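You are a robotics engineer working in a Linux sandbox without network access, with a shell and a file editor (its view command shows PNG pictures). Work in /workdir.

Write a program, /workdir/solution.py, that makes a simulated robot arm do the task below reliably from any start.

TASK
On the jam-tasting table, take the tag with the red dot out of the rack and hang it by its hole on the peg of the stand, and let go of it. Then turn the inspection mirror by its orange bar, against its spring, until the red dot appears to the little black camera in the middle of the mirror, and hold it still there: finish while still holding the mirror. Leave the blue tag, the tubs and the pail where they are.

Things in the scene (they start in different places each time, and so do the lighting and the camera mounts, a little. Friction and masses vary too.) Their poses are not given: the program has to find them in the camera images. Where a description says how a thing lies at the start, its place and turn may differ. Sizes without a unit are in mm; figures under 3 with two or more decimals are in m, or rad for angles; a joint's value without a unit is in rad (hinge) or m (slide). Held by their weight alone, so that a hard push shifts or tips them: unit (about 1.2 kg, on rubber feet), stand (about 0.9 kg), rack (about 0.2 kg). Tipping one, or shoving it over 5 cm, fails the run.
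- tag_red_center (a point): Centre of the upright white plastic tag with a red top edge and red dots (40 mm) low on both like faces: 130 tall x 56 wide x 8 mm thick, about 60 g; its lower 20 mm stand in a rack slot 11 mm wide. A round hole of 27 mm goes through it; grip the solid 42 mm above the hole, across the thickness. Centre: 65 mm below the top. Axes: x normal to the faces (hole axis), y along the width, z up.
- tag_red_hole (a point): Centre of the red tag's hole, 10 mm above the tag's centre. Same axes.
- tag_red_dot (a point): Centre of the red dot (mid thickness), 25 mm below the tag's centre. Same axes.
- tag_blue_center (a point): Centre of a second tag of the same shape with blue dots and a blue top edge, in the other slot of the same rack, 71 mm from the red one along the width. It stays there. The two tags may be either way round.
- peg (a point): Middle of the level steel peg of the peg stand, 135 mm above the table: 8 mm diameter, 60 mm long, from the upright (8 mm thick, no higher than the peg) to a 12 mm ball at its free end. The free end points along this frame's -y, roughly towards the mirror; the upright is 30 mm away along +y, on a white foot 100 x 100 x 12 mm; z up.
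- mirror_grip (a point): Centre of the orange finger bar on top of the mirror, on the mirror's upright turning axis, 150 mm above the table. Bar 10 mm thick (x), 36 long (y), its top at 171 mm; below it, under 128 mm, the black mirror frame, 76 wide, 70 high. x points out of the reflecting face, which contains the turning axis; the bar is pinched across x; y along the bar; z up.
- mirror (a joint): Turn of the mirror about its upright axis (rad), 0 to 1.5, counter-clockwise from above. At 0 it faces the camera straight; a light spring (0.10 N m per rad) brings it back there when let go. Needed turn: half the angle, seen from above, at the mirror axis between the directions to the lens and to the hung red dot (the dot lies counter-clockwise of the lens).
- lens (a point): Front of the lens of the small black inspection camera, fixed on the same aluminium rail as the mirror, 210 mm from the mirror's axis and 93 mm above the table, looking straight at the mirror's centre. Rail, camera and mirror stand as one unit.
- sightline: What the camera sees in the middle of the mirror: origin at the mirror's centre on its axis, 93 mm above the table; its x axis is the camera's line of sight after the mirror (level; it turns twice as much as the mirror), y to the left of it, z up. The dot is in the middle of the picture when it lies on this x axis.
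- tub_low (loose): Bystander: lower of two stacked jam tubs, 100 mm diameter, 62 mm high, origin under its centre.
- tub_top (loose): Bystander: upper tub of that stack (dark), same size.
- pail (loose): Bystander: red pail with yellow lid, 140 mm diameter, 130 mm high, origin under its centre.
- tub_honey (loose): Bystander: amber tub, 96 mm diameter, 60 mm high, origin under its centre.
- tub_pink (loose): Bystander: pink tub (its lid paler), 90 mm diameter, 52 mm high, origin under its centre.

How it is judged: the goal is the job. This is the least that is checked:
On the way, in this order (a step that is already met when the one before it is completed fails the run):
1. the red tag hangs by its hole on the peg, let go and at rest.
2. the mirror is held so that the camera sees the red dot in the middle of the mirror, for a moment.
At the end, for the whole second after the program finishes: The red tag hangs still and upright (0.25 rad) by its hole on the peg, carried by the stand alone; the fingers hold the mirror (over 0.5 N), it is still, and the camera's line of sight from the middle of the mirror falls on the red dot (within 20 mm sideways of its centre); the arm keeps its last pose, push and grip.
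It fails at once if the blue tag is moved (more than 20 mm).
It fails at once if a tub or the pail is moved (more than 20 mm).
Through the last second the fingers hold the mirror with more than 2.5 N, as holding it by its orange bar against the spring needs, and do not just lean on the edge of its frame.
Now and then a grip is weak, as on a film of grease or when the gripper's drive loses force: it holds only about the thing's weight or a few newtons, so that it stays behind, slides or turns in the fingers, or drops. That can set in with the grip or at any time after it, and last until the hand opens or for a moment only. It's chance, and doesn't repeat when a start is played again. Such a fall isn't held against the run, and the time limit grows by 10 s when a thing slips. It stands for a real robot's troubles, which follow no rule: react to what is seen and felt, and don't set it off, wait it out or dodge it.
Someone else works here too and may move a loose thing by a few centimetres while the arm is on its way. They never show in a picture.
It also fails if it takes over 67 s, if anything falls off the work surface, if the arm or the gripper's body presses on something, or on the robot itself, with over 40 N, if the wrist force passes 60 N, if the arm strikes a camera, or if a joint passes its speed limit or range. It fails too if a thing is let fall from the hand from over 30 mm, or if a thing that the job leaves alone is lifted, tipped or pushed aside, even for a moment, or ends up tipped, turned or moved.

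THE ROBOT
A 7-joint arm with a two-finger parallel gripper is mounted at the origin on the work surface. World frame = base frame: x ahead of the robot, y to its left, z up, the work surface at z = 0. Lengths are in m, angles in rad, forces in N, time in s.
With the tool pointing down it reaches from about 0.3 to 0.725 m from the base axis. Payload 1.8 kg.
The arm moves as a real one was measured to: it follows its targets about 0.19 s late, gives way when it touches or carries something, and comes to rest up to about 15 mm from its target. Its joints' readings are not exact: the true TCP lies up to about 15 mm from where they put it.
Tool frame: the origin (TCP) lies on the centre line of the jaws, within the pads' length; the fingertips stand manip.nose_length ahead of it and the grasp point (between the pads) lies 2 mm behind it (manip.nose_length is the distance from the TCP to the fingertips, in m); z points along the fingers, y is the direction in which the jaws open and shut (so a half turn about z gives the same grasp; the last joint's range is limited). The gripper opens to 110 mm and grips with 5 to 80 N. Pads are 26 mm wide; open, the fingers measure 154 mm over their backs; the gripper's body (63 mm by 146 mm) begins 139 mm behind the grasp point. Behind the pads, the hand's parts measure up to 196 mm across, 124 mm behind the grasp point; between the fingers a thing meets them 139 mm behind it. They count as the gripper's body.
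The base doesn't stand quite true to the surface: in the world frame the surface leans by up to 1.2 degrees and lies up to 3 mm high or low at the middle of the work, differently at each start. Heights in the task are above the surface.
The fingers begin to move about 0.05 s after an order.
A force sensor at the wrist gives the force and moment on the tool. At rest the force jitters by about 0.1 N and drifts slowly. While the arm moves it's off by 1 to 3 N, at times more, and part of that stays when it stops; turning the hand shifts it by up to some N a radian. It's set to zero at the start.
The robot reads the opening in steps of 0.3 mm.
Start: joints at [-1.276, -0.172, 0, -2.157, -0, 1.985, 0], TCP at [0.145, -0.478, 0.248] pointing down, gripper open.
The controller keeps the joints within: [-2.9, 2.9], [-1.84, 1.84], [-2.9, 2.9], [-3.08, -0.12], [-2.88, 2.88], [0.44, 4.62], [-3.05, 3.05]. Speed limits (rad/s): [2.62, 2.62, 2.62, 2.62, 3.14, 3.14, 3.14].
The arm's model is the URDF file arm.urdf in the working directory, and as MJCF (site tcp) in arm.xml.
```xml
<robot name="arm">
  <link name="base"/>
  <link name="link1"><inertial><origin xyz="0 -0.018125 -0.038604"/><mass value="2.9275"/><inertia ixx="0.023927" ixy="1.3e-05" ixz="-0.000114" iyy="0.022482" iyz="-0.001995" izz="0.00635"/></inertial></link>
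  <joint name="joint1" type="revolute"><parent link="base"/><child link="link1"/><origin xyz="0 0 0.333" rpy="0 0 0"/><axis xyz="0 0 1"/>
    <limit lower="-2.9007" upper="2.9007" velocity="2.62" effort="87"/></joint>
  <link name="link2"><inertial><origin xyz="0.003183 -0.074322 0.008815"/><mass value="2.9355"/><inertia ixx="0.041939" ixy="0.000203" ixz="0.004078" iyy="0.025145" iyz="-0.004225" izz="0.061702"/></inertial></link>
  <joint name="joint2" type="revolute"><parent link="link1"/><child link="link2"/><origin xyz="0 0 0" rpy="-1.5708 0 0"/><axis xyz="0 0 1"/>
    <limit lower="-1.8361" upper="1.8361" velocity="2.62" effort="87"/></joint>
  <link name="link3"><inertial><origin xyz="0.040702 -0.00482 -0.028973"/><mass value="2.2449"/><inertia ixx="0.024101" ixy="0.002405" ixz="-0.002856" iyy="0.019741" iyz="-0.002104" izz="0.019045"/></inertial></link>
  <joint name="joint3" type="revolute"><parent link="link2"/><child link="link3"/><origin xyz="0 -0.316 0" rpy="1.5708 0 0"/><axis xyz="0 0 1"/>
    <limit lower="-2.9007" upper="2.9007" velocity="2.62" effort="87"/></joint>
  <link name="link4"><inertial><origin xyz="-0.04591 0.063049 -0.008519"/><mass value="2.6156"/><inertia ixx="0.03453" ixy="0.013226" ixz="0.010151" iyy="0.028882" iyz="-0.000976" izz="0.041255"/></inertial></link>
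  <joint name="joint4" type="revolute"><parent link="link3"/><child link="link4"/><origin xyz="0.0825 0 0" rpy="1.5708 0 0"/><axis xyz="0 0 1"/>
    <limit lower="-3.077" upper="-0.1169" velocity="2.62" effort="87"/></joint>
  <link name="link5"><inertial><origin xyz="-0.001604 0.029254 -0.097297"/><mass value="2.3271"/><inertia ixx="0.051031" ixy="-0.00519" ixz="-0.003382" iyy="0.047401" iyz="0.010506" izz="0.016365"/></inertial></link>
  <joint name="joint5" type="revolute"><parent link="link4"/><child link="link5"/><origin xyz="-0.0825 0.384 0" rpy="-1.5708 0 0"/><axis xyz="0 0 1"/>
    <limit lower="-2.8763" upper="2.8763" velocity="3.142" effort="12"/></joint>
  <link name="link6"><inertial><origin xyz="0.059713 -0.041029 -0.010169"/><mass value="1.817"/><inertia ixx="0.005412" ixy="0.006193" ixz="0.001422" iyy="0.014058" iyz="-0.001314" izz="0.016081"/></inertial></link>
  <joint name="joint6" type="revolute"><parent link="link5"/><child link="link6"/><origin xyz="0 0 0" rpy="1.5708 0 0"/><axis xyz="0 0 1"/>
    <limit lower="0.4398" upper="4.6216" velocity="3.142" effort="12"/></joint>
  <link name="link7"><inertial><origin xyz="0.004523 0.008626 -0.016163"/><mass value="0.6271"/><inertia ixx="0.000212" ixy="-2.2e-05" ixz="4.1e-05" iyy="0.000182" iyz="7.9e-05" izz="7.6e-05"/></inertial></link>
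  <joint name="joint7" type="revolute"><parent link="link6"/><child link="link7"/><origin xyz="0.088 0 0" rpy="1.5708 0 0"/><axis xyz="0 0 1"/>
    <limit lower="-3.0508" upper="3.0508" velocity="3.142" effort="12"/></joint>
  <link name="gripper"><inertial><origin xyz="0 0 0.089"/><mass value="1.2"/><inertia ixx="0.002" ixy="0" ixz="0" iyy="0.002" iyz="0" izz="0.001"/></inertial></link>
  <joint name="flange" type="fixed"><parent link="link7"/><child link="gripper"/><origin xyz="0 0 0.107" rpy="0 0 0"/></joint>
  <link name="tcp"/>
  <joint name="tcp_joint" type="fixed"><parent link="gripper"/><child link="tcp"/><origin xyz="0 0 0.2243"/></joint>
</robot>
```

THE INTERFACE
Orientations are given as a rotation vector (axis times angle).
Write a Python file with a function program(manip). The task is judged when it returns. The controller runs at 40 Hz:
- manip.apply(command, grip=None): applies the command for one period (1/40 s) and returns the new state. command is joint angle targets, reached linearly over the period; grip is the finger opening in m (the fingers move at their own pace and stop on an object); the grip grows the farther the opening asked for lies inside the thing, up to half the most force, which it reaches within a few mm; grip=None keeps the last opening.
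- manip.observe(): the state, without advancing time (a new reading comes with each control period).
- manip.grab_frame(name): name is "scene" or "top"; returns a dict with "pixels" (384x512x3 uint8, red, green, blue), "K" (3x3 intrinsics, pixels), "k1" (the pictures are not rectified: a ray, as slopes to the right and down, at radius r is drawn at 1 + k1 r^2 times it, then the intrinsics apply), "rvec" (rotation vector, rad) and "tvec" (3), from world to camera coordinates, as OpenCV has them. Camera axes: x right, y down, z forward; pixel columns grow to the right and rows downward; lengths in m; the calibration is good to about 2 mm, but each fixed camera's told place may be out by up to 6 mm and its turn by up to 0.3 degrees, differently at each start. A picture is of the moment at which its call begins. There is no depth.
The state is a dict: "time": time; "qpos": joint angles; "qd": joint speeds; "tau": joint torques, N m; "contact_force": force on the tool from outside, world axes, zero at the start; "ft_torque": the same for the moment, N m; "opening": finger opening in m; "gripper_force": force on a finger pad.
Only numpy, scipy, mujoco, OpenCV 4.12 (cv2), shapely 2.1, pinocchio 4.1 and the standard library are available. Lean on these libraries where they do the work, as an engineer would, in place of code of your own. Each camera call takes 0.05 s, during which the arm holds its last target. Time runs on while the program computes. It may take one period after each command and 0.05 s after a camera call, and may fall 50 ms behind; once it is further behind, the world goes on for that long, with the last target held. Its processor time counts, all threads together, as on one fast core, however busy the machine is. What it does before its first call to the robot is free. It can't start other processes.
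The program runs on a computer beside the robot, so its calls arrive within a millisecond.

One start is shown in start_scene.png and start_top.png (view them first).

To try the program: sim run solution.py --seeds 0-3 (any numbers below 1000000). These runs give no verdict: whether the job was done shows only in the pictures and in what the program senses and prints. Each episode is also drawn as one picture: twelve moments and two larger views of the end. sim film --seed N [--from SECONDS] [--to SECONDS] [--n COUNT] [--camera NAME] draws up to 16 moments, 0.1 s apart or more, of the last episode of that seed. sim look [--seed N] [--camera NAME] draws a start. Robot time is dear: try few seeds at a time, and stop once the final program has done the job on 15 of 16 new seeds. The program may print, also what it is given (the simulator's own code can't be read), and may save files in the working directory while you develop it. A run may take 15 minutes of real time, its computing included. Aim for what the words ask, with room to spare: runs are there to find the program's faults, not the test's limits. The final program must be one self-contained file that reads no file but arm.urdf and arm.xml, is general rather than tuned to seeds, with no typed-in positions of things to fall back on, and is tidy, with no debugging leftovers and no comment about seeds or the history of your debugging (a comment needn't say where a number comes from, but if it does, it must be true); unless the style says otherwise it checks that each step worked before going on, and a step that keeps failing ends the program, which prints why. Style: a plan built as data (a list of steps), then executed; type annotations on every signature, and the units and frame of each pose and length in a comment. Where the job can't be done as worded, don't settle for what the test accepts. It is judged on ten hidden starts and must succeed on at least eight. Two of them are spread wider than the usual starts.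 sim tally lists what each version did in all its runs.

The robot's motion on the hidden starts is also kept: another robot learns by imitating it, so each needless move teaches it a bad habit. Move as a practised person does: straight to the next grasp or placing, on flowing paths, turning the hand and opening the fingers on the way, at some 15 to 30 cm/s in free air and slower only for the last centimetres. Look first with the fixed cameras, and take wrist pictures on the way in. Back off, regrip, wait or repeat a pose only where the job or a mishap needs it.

View /workdir/start_scene.png

View /workdir/start_top.png

```bash
cd /workdir; ls -la; cat arm.xml; sim --help; nproc; python -V
```

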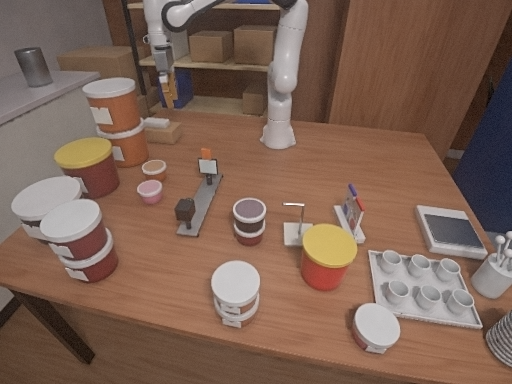

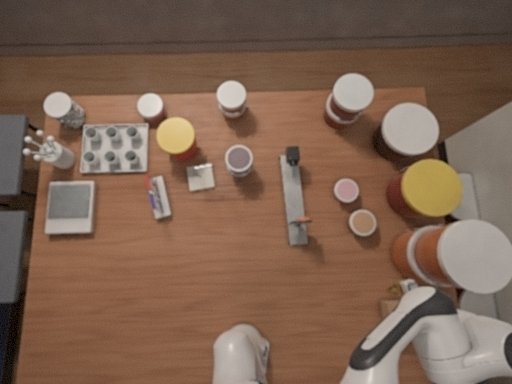

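```text
total 556
drwxr-xr-x  3 agent agent   4096 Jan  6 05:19 .
drwxr-xr-x 23 root  root    4096 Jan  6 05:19 ..
-rw-r--r--  1 agent agent   3548 Jan  1  1970 arm.urdf
-rw-r--r--  1 agent agent   2519 Jan  1  1970 arm.xml
drwxr-xr-x  2 agent agent   4096 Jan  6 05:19 pics
-rw-r--r--  1 agent agent 285477 Jan  1  1970 start_scene.png
-rw-r--r--  1 agent agent 261984 Jan  1  1970 start_top.png
<mujoco model="arm">
  <compiler angle="radian" eulerseq="XYZ"/>
  <worldbody>
    <body name="link1" pos="0 0 0.333" euler="0 0 0">
      <joint name="joint1" axis="0 0 1" range="-2.9007 2.9007" armature="0.186"/>
      <inertial pos="0 -0.018125 -0.038604" mass="2.9275" fullinertia="0.023927 0.022482 0.00635 1.3e-05 -0.000114 -0.001995"/>
      <body name="link2" pos="0 0 0" euler="-1.5708 0 0">
        <joint name="joint2" axis="0 0 1" range="-1.8361 1.8361" armature="0.12"/>
        <inertial pos="0.003183 -0.074322 0.008815" mass="2.9355" fullinertia="0.041939 0.025145 0.061702 0.000203 0.004078 -0.004225"/>
        <body name="link3" pos="0 -0.316 0" euler="1.5708 0 0">
          <joint name="joint3" axis="0 0 1" range="-2.9007 2.9007" armature="0.113"/>
          <inertial pos="0.040702 -0.00482 -0.028973" mass="2.2449" fullinertia="0.024101 0.019741 0.019045 0.002405 -0.002856 -0.002104"/>
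          <body name="link4" pos="0.0825 0 0" euler="1.5708 0 0">
            <joint name="joint4" axis="0 0 1" range="-3.077 -0.1169" armature="0.0824"/>
            <inertial pos="-0.04591 0.063049 -0.008519" mass="2.6156" fullinertia="0.03453 0.028882 0.041255 0.013226 0.010151 -0.000976"/>
            <body name="link5" pos="-0.0825 0.384 0" euler="-1.5708 0 0">
              <joint name="joint5" axis="0 0 1" range="-2.8763 2.8763" armature="0.0737"/>
              <inertial pos="-0.001604 0.029254 -0.097297" mass="2.3271" fullinertia="0.051031 0.047401 0.016365 -0.00519 -0.003382 0.010506"/>
              <body name="link6" pos="0 0 0" euler="1.5708 0 0">
                <joint name="joint6" axis="0 0 1" range="0.4398 4.6216" armature="0.0347"/>
                <inertial pos="0.059713 -0.041029 -0.010169" mass="1.817" fullinertia="0.005412 0.014058 0.016081 0.006193 0.001422 -0.001314"/>
                <body name="link7" pos="0.088 0 0" euler="1.5708 0 0">
                  <joint name="joint7" axis="0 0 1" range="-3.0508 3.0508" armature="0.0344"/>
                  <inertial pos="0.004523 0.008626 -0.016163" mass="0.6271" fullinertia="0.000212 0.000182 7.6e-05 -2.2e-05 4.1e-05 7.9e-05"/>
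                  <body name="gripper" pos="0 0 0.107" euler="0 0 0">
                    <inertial pos="0 0 0.089" mass="1.2" diaginertia="0.002 0.002 0.001"/>
                    <site name="tcp" pos="0 0 0.2243"/>
                  </body>
                </body>
              </body>
            </body>
          </body>
        </body>
      </body>
    </body>
  </worldbody>
</mujoco>usage: sim [-h] {run,look,film,tally} ...

positional arguments:
  {run,look,film,tally}

options:
  -h, --help            show this help message and exit
4
Python 3.13.15
```

```bash
cd /workdir; sim run --help; sim look --help; sim film --help; sim tally --help; sim look --seed 1; ls pics; python -c "import matplotlib; print(matplotlib.__version__)"; pip list 2>/dev/null
```

```bash
cd /workdir; python -c "
import cv2
a=cv2.imread('start_scene.png');b=cv2.imread('start_top.png')
cv2.imwrite('/tmp/a.png',cv2.resize(a[130:290,160:390],None,fx=6,fy=6,interpolation=cv2.INTER_CUBIC))
cv2.imwrite('/tmp/b.png',cv2.resize(b[110:260,130:340],None,fx=6,fy=6,interpolation=cv2.INTER_CUBIC))"
```

View /tmp/a.png

View /tmp/b.png

```text
usage: sim run [-h] [--seeds SEEDS] [--film] program

positional arguments:
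  program

options:
  -h, --help     show this help message and exit
  --seeds SEEDS
  --film
usage: sim look [-h] [--seed SEED] [--camera CAMERA]

options:
  -h, --help       show this help message and exit
  --seed SEED
  --camera CAMERA
usage: sim film [-h] [--seed SEED] [--from START] [--to STOP] [--n N]
                [--camera CAMERA]

options:
  -h, --help       show this help message and exit
  --seed SEED
  --from START
  --to STOP
  --n N
  --camera CAMERA
usage: sim tally [-h] [program]

positional arguments:
  program

options:
  -h, --help  show this help message and exit
picture: /workdir/pics/look_1.png
look_1.png
Traceback (most recent call last):
  File "<string>", line 1, in <module>
    import matplotlib; print(matplotlib.__version__)
    ^^^^^^^^^^^^^^^^^
ModuleNotFoundError: No module named 'matplotlib'
```

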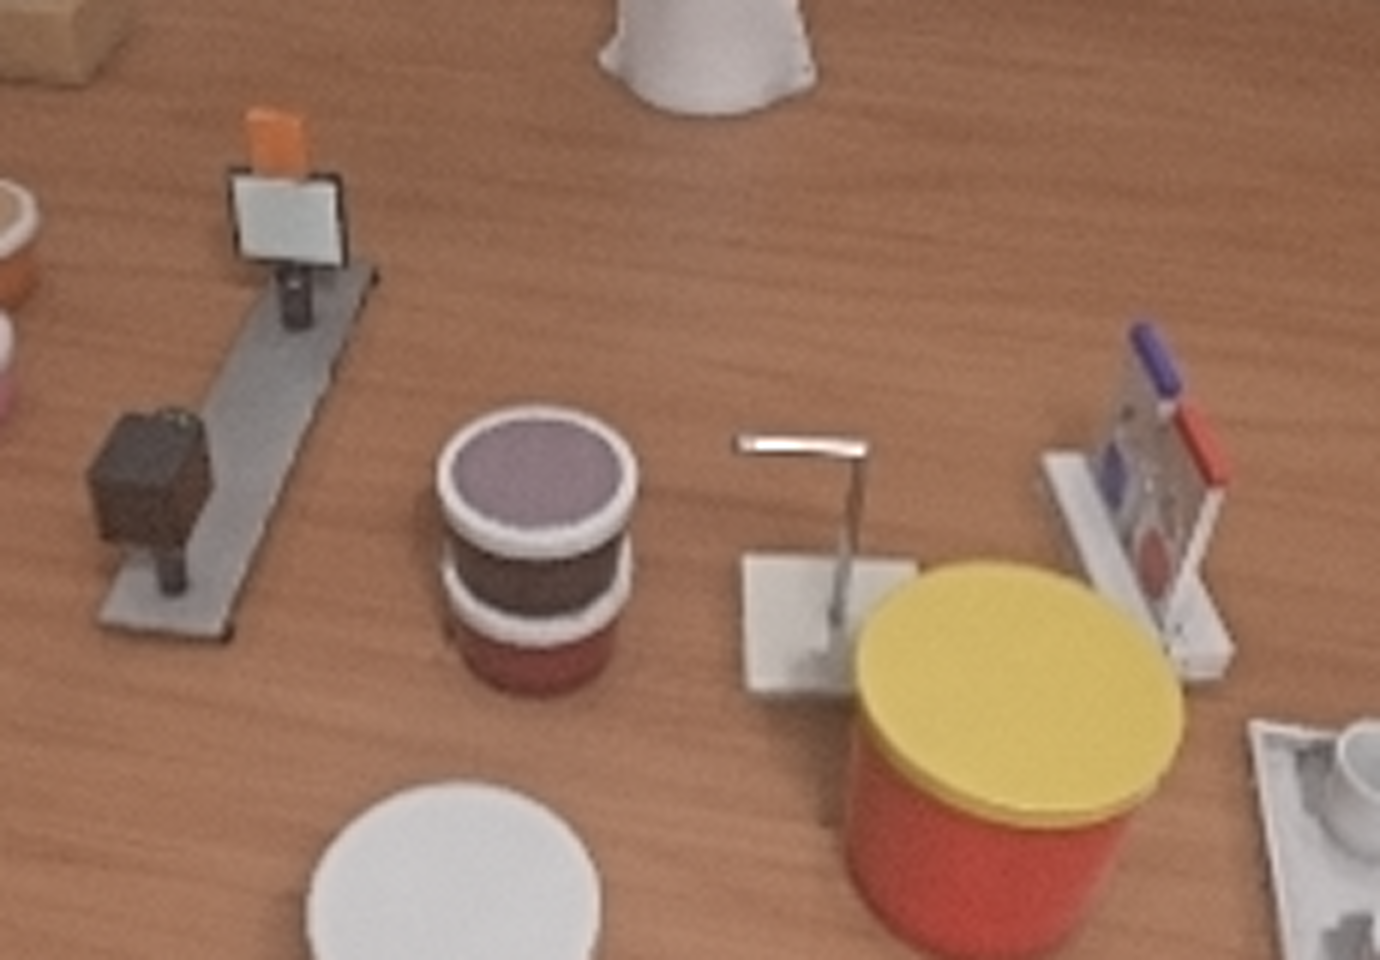

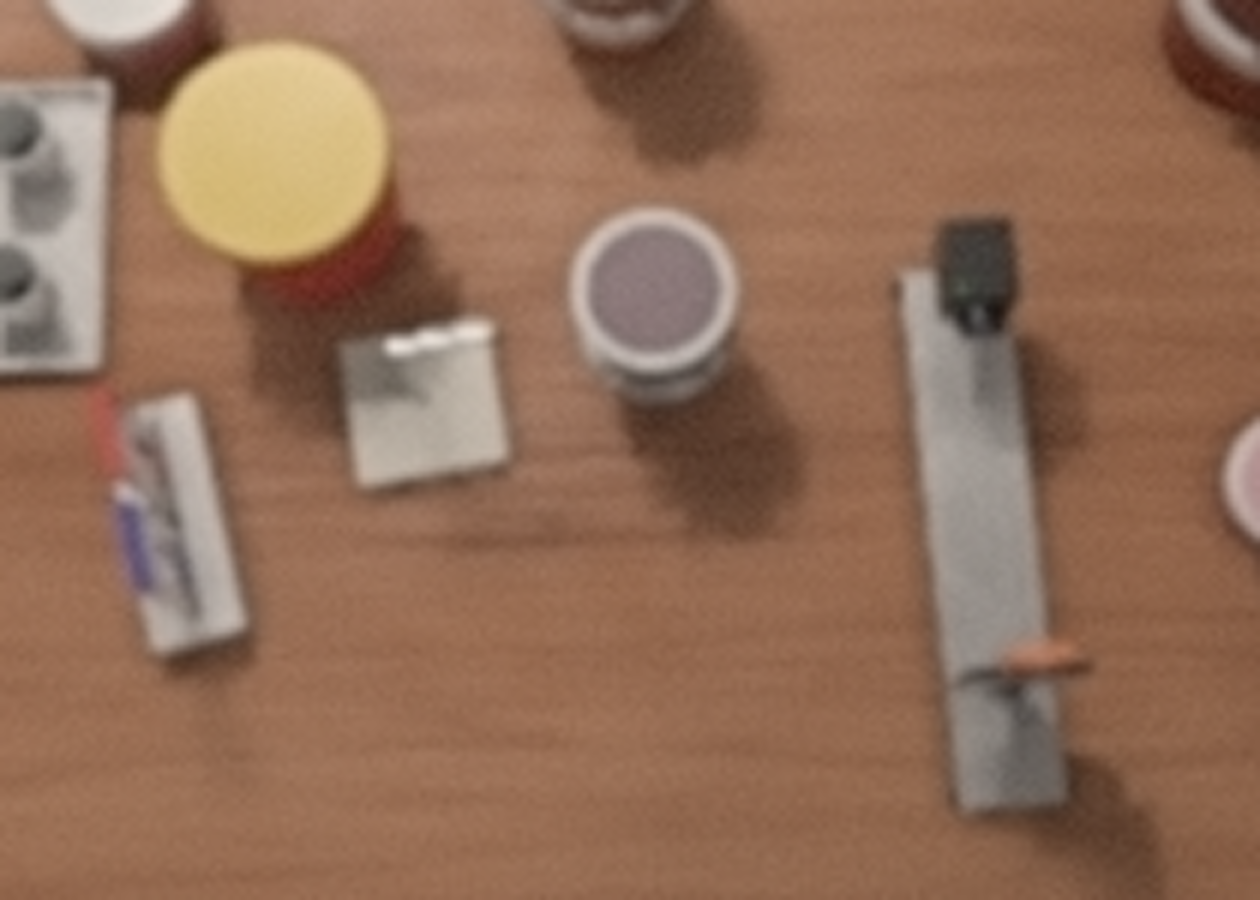

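```bash
cd /workdir; mkdir -p dev/cap; cat > dev/cap.py <<'E'
import pickle, time, os, numpy as np
def program(manip):
    d={'scene':[], 'top':[]}
    for i in range(4):
        for n in d: d[n].append(manip.grab_frame(n))
    s=manip.observe()
    n=len(os.listdir('/workdir/dev/cap'))
    h=int(abs(d['top'][0]['tvec'][0])*1e6)
    pickle.dump(d,open(f'/workdir/dev/cap/{h}.pkl','wb'))
    print(h, manip.nose_length, [a for a in dir(manip) if not a.startswith('_')])
    for n in d: print({k:np.round(v,4).tolist() for k,v in d[n][0].items() if k!='pixels'})
    print(s)
E
time sim run dev/cap.py --seeds 0-3; ls dev/cap pics
```

View /workdir/pics/look_1.png

```text
seed 0: ran (1.7 s)
  peaks (forces smoothed over 0.04 s; joint_speed as a share of its limit): {'wrist_N': 0.05, 'joint_speed': 0.0}
  printed:
    29558 0.017 ['Unreachable', 'apply', 'grab_frame', 'nose_length', 'observe']
    {'K': [[273.9031, 0.0, 251.4946], [0.0, 273.9031, 191.2034], [0.0, 0.0, 1.0]], 'k1': -0.0565, 'rvec': [1.5128, 1.9131, -0.8796], 'tvec': [0.1462, -0.2461, 1.3947]}
    {'K': [[313.0395, 0.0, 248.3602], [0.0, 313.0395, 190.7906], [0.0, 0.0, 1.0]], 'k1': 0.0168, 'rvec': [2.0797, -2.1371, 0.2059], 'tvec': [-0.0296, 0.5623, 1.1416]}
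    {'time': 0.4, 'qpos': array([-1.27599814e+00, -1.72629342e-01,  5.77803401e-06, -2.15843827e+00,
           -1.08472776e-06,  1.98511595e+00,  3.58374258e-07]), 'qd': array([ 0.00052751, -0.0008202 , -0.00066782,  0.00188174,  0.00213752,
            0.00025688,  0.00080045]), 'tau': array([ -0.08034343, -26.75706391,  -0.27035611,  25.2676287 ,
             0.74536281,   2.66940246,   0.07612219]), 'contact_force': array([0.00976316, 0.06979942, 0.05154956]), 'ft_torque': array([-0.0025578 ,  0.00925839, -0.00542597]), 'gripper_force': 0.0, 'opening': 0.110561}
seed 1: ran (1.7 s)
  peaks (forces smoothed over 0.04 s; joint_speed as a share of its limit): {'wrist_N': 0.05, 'joint_speed': 0.0}
  printed:
    5839 0.017 ['Unreachable', 'apply', 'grab_frame', 'nose_length', 'observe']
    {'K': [[273.9031, 0.0, 251.4946], [0.0, 273.9031, 191.2034], [0.0, 0.0, 1.0]], 'k1': -0.0565, 'rvec': [1.5282, 1.8435, -0.9027], 'tvec': [0.1154, -0.2413, 1.3829]}
    {'K': [[313.0395, 0.0, 248.3602], [0.0, 313.0395, 190.7906], [0.0, 0.0, 1.0]], 'k1': 0.0168, 'rvec': [2.072, -2.1594, 0.2053], 'tvec': [-0.0058, 0.5597, 1.167]}
    {'time': 0.4, 'qpos': array([-1.27600013e+00, -1.72638477e-01,  2.02244567e-05, -2.15844337e+00,
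           -1.41994954e-06,  1.98511953e+00, -3.37815203e-06]), 'qd': array([ 0.00076355, -0.00069214,  0.00030461,  0.00073561,  0.00067697,
            0.00084468,  0.0012957 ]), 'tau': array([  0.42906893, -26.94460254,   0.34495114,  25.2315355 ,
             0.76462723,   2.65269918,   0.07829058]), 'contact_force': array([ 0.14652159,  0.00697884, -0.00530876]), 'ft_torque': array([ 0.00513865, -0.00576363,  0.00301918]), 'gripper_force': 0.0, 'opening': 0.110561}
seed 2: ran (1.7 s)
  peaks (forces smoothed over 0.04 s; joint_speed as a share of its limit): {'wrist_N': 0.07, 'joint_speed': 0.0}
  printed:
    17266 0.017 ['Unreachable', 'apply', 'grab_frame', 'nose_length', 'observe']
    {'K': [[273.9031, 0.0, 251.4946], [0.0, 273.9031, 191.2034], [0.0, 0.0, 1.0]], 'k1': -0.0565, 'rvec': [1.5203, 1.9124, -0.9101], 'tvec': [0.1689, -0.2592, 1.3978]}
    {'K': [[313.0395, 0.0, 248.3602], [0.0, 313.0395, 190.7906], [0.0, 0.0, 1.0]], 'k1': 0.0168, 'rvec': [1.9918, -2.2199, 0.225], 'tvec': [0.0173, 0.565, 1.161]}
    {'time': 0.4, 'qpos': array([-1.27600107e+00, -1.72629625e-01,  2.34020282e-05, -2.15843477e+00,
            2.17019802e-06,  1.98511716e+00, -5.12822829e-07]), 'qd': array([0.00155396, 0.0005407 , 0.00161368, 0.00084527, 0.00038165,
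           0.00089493, 0.00044155]), 'tau': array([ -0.21018469, -26.69866478,  -0.40650244,  25.27923981,
             0.7320635 ,   2.66825775,   0.06773456]), 'contact_force': array([ 0.10174625, -0.15351478,  0.05437736]), 'ft_torque': array([0.00345279, 0.01272337, 0.00635079]), 'gripper_force': 0.0, 'opening': 0.110561}
seed 3: ran (1.7 s)
  peaks (forces smoothed over 0.04 s; joint_speed as a share of its limit): {'wrist_N': 0.06, 'joint_speed': 0.0}
  printed:
    29572 0.017 ['Unreachable', 'apply', 'grab_frame', 'nose_length', 'observe']
    {'K': [[273.9031, 0.0, 251.4946], [0.0, 273.9031, 191.2034], [0.0, 0.0, 1.0]], 'k1': -0.0565, 'rvec': [1.5422, 1.9133, -0.8891], 'tvec': [0.1593, -0.27, 1.3901]}
    {'K': [[313.0395, 0.0, 248.3602], [0.0, 313.0395, 190.7906], [0.0, 0.0, 1.0]], 'k1': 0.0168, 'rvec': [2.134, -2.0873, 0.196], 'tvec': [-0.0296, 0.5386, 1.1664]}
    {'time': 0.4, 'qpos': array([-1.27600254e+00, -1.72642938e-01,  6.87725216e-05, -2.15845066e+00,
           -3.27839104e-06,  1.98512452e+00,  9.52386180e-07]), 'qd': array([-8.09497259e-05,  2.31976667e-04, -1.76059133e-03,  2.21899945e-03,
           -1.67772729e-03, -5.89546737e-04,  8.22045967e-04]), 'tau': array([ -0.55979696, -27.05679709,  -0.79657539,  25.18702351,
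             0.71485215,   2.6479053 ,   0.06905971]), 'contact_force': array([-0.04720248, -0.08867217,  0.03151197]), 'ft_torque': array([-0.01978016,  0.00065919,  0.00231939]), 'gripper_force': 0.0, 'opening': 0.110561}
4 run
dev/cap:
17266.pkl
29558.pkl
29572.pkl
5839.pkl

pics:
look_1.png

real	0m3.995s
user	0m0.026s
sys	0m0.000s
```

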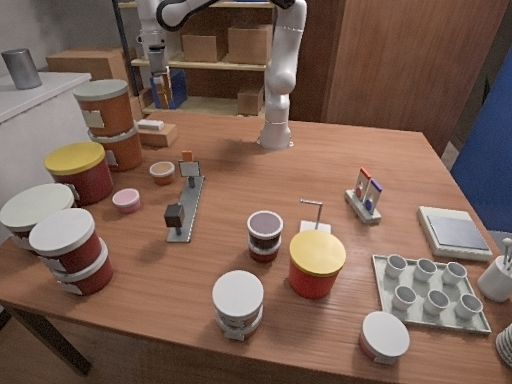

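```bash
cd /workdir; cd dev/cap; mv 29558.pkl s0.pkl; mv 5839.pkl s1.pkl; mv 17266.pkl s2.pkl; mv 29572.pkl s3.pkl; cd ../..
cat > dev/cap.py <<'E'
import pickle
def program(manip):
    d={'scene':[], 'top':[]}
    for i in range(4):
        for n in d: d[n].append(manip.grab_frame(n))
    pickle.dump(d,open('/workdir/dev/cap/last.pkl','wb'))
E
for s in 4 5 6 7 8 9 10 11; do sim run dev/cap.py --seeds $s | head -1; mv dev/cap/last.pkl dev/cap/s$s.pkl; done
cat > dev/mont.py <<'E'
import pickle,cv2,numpy as np
for cam,(x0,x1,y0,y1) in dict(scene=(140,420,120,300),top=(100,380,100,280)).items():
    T=[]
    for s in range(12):
        d=pickle.load(open(f'dev/cap/s{s}.pkl','rb'))
        im=np.mean([f['pixels'] for f in d[cam]],0).astype(np.uint8)[y0:y1,x0:x1,::-1]
        im=cv2.resize(im,None,fx=2.2,fy=2.2,interpolation=cv2.INTER_CUBIC);cv2.putText(im,str(s),(5,25),0,1,(0,255,0),2);T.append(im)
    cv2.imwrite(f'/tmp/{cam}.png',np.vstack([np.hstack(T[i:i+3]) for i in range(0,12,3)]))
    print(np.std([f['pixels'].astype(float) for f in d[cam]],0,ddof=1).mean())
E
python dev/mont.py
```

View /tmp/scene.png

View /tmp/top.png

```text
seed 4: ran (1.7 s)
seed 5: ran (1.7 s)
seed 6: ran (1.7 s)
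seed 7: ran (1.7 s)
seed 8: ran (1.7 s)
seed 9: ran (1.7 s)
seed 10: ran (1.7 s)
seed 11: ran (1.7 s)
2.0746108181371476
1.7656066326232667
```

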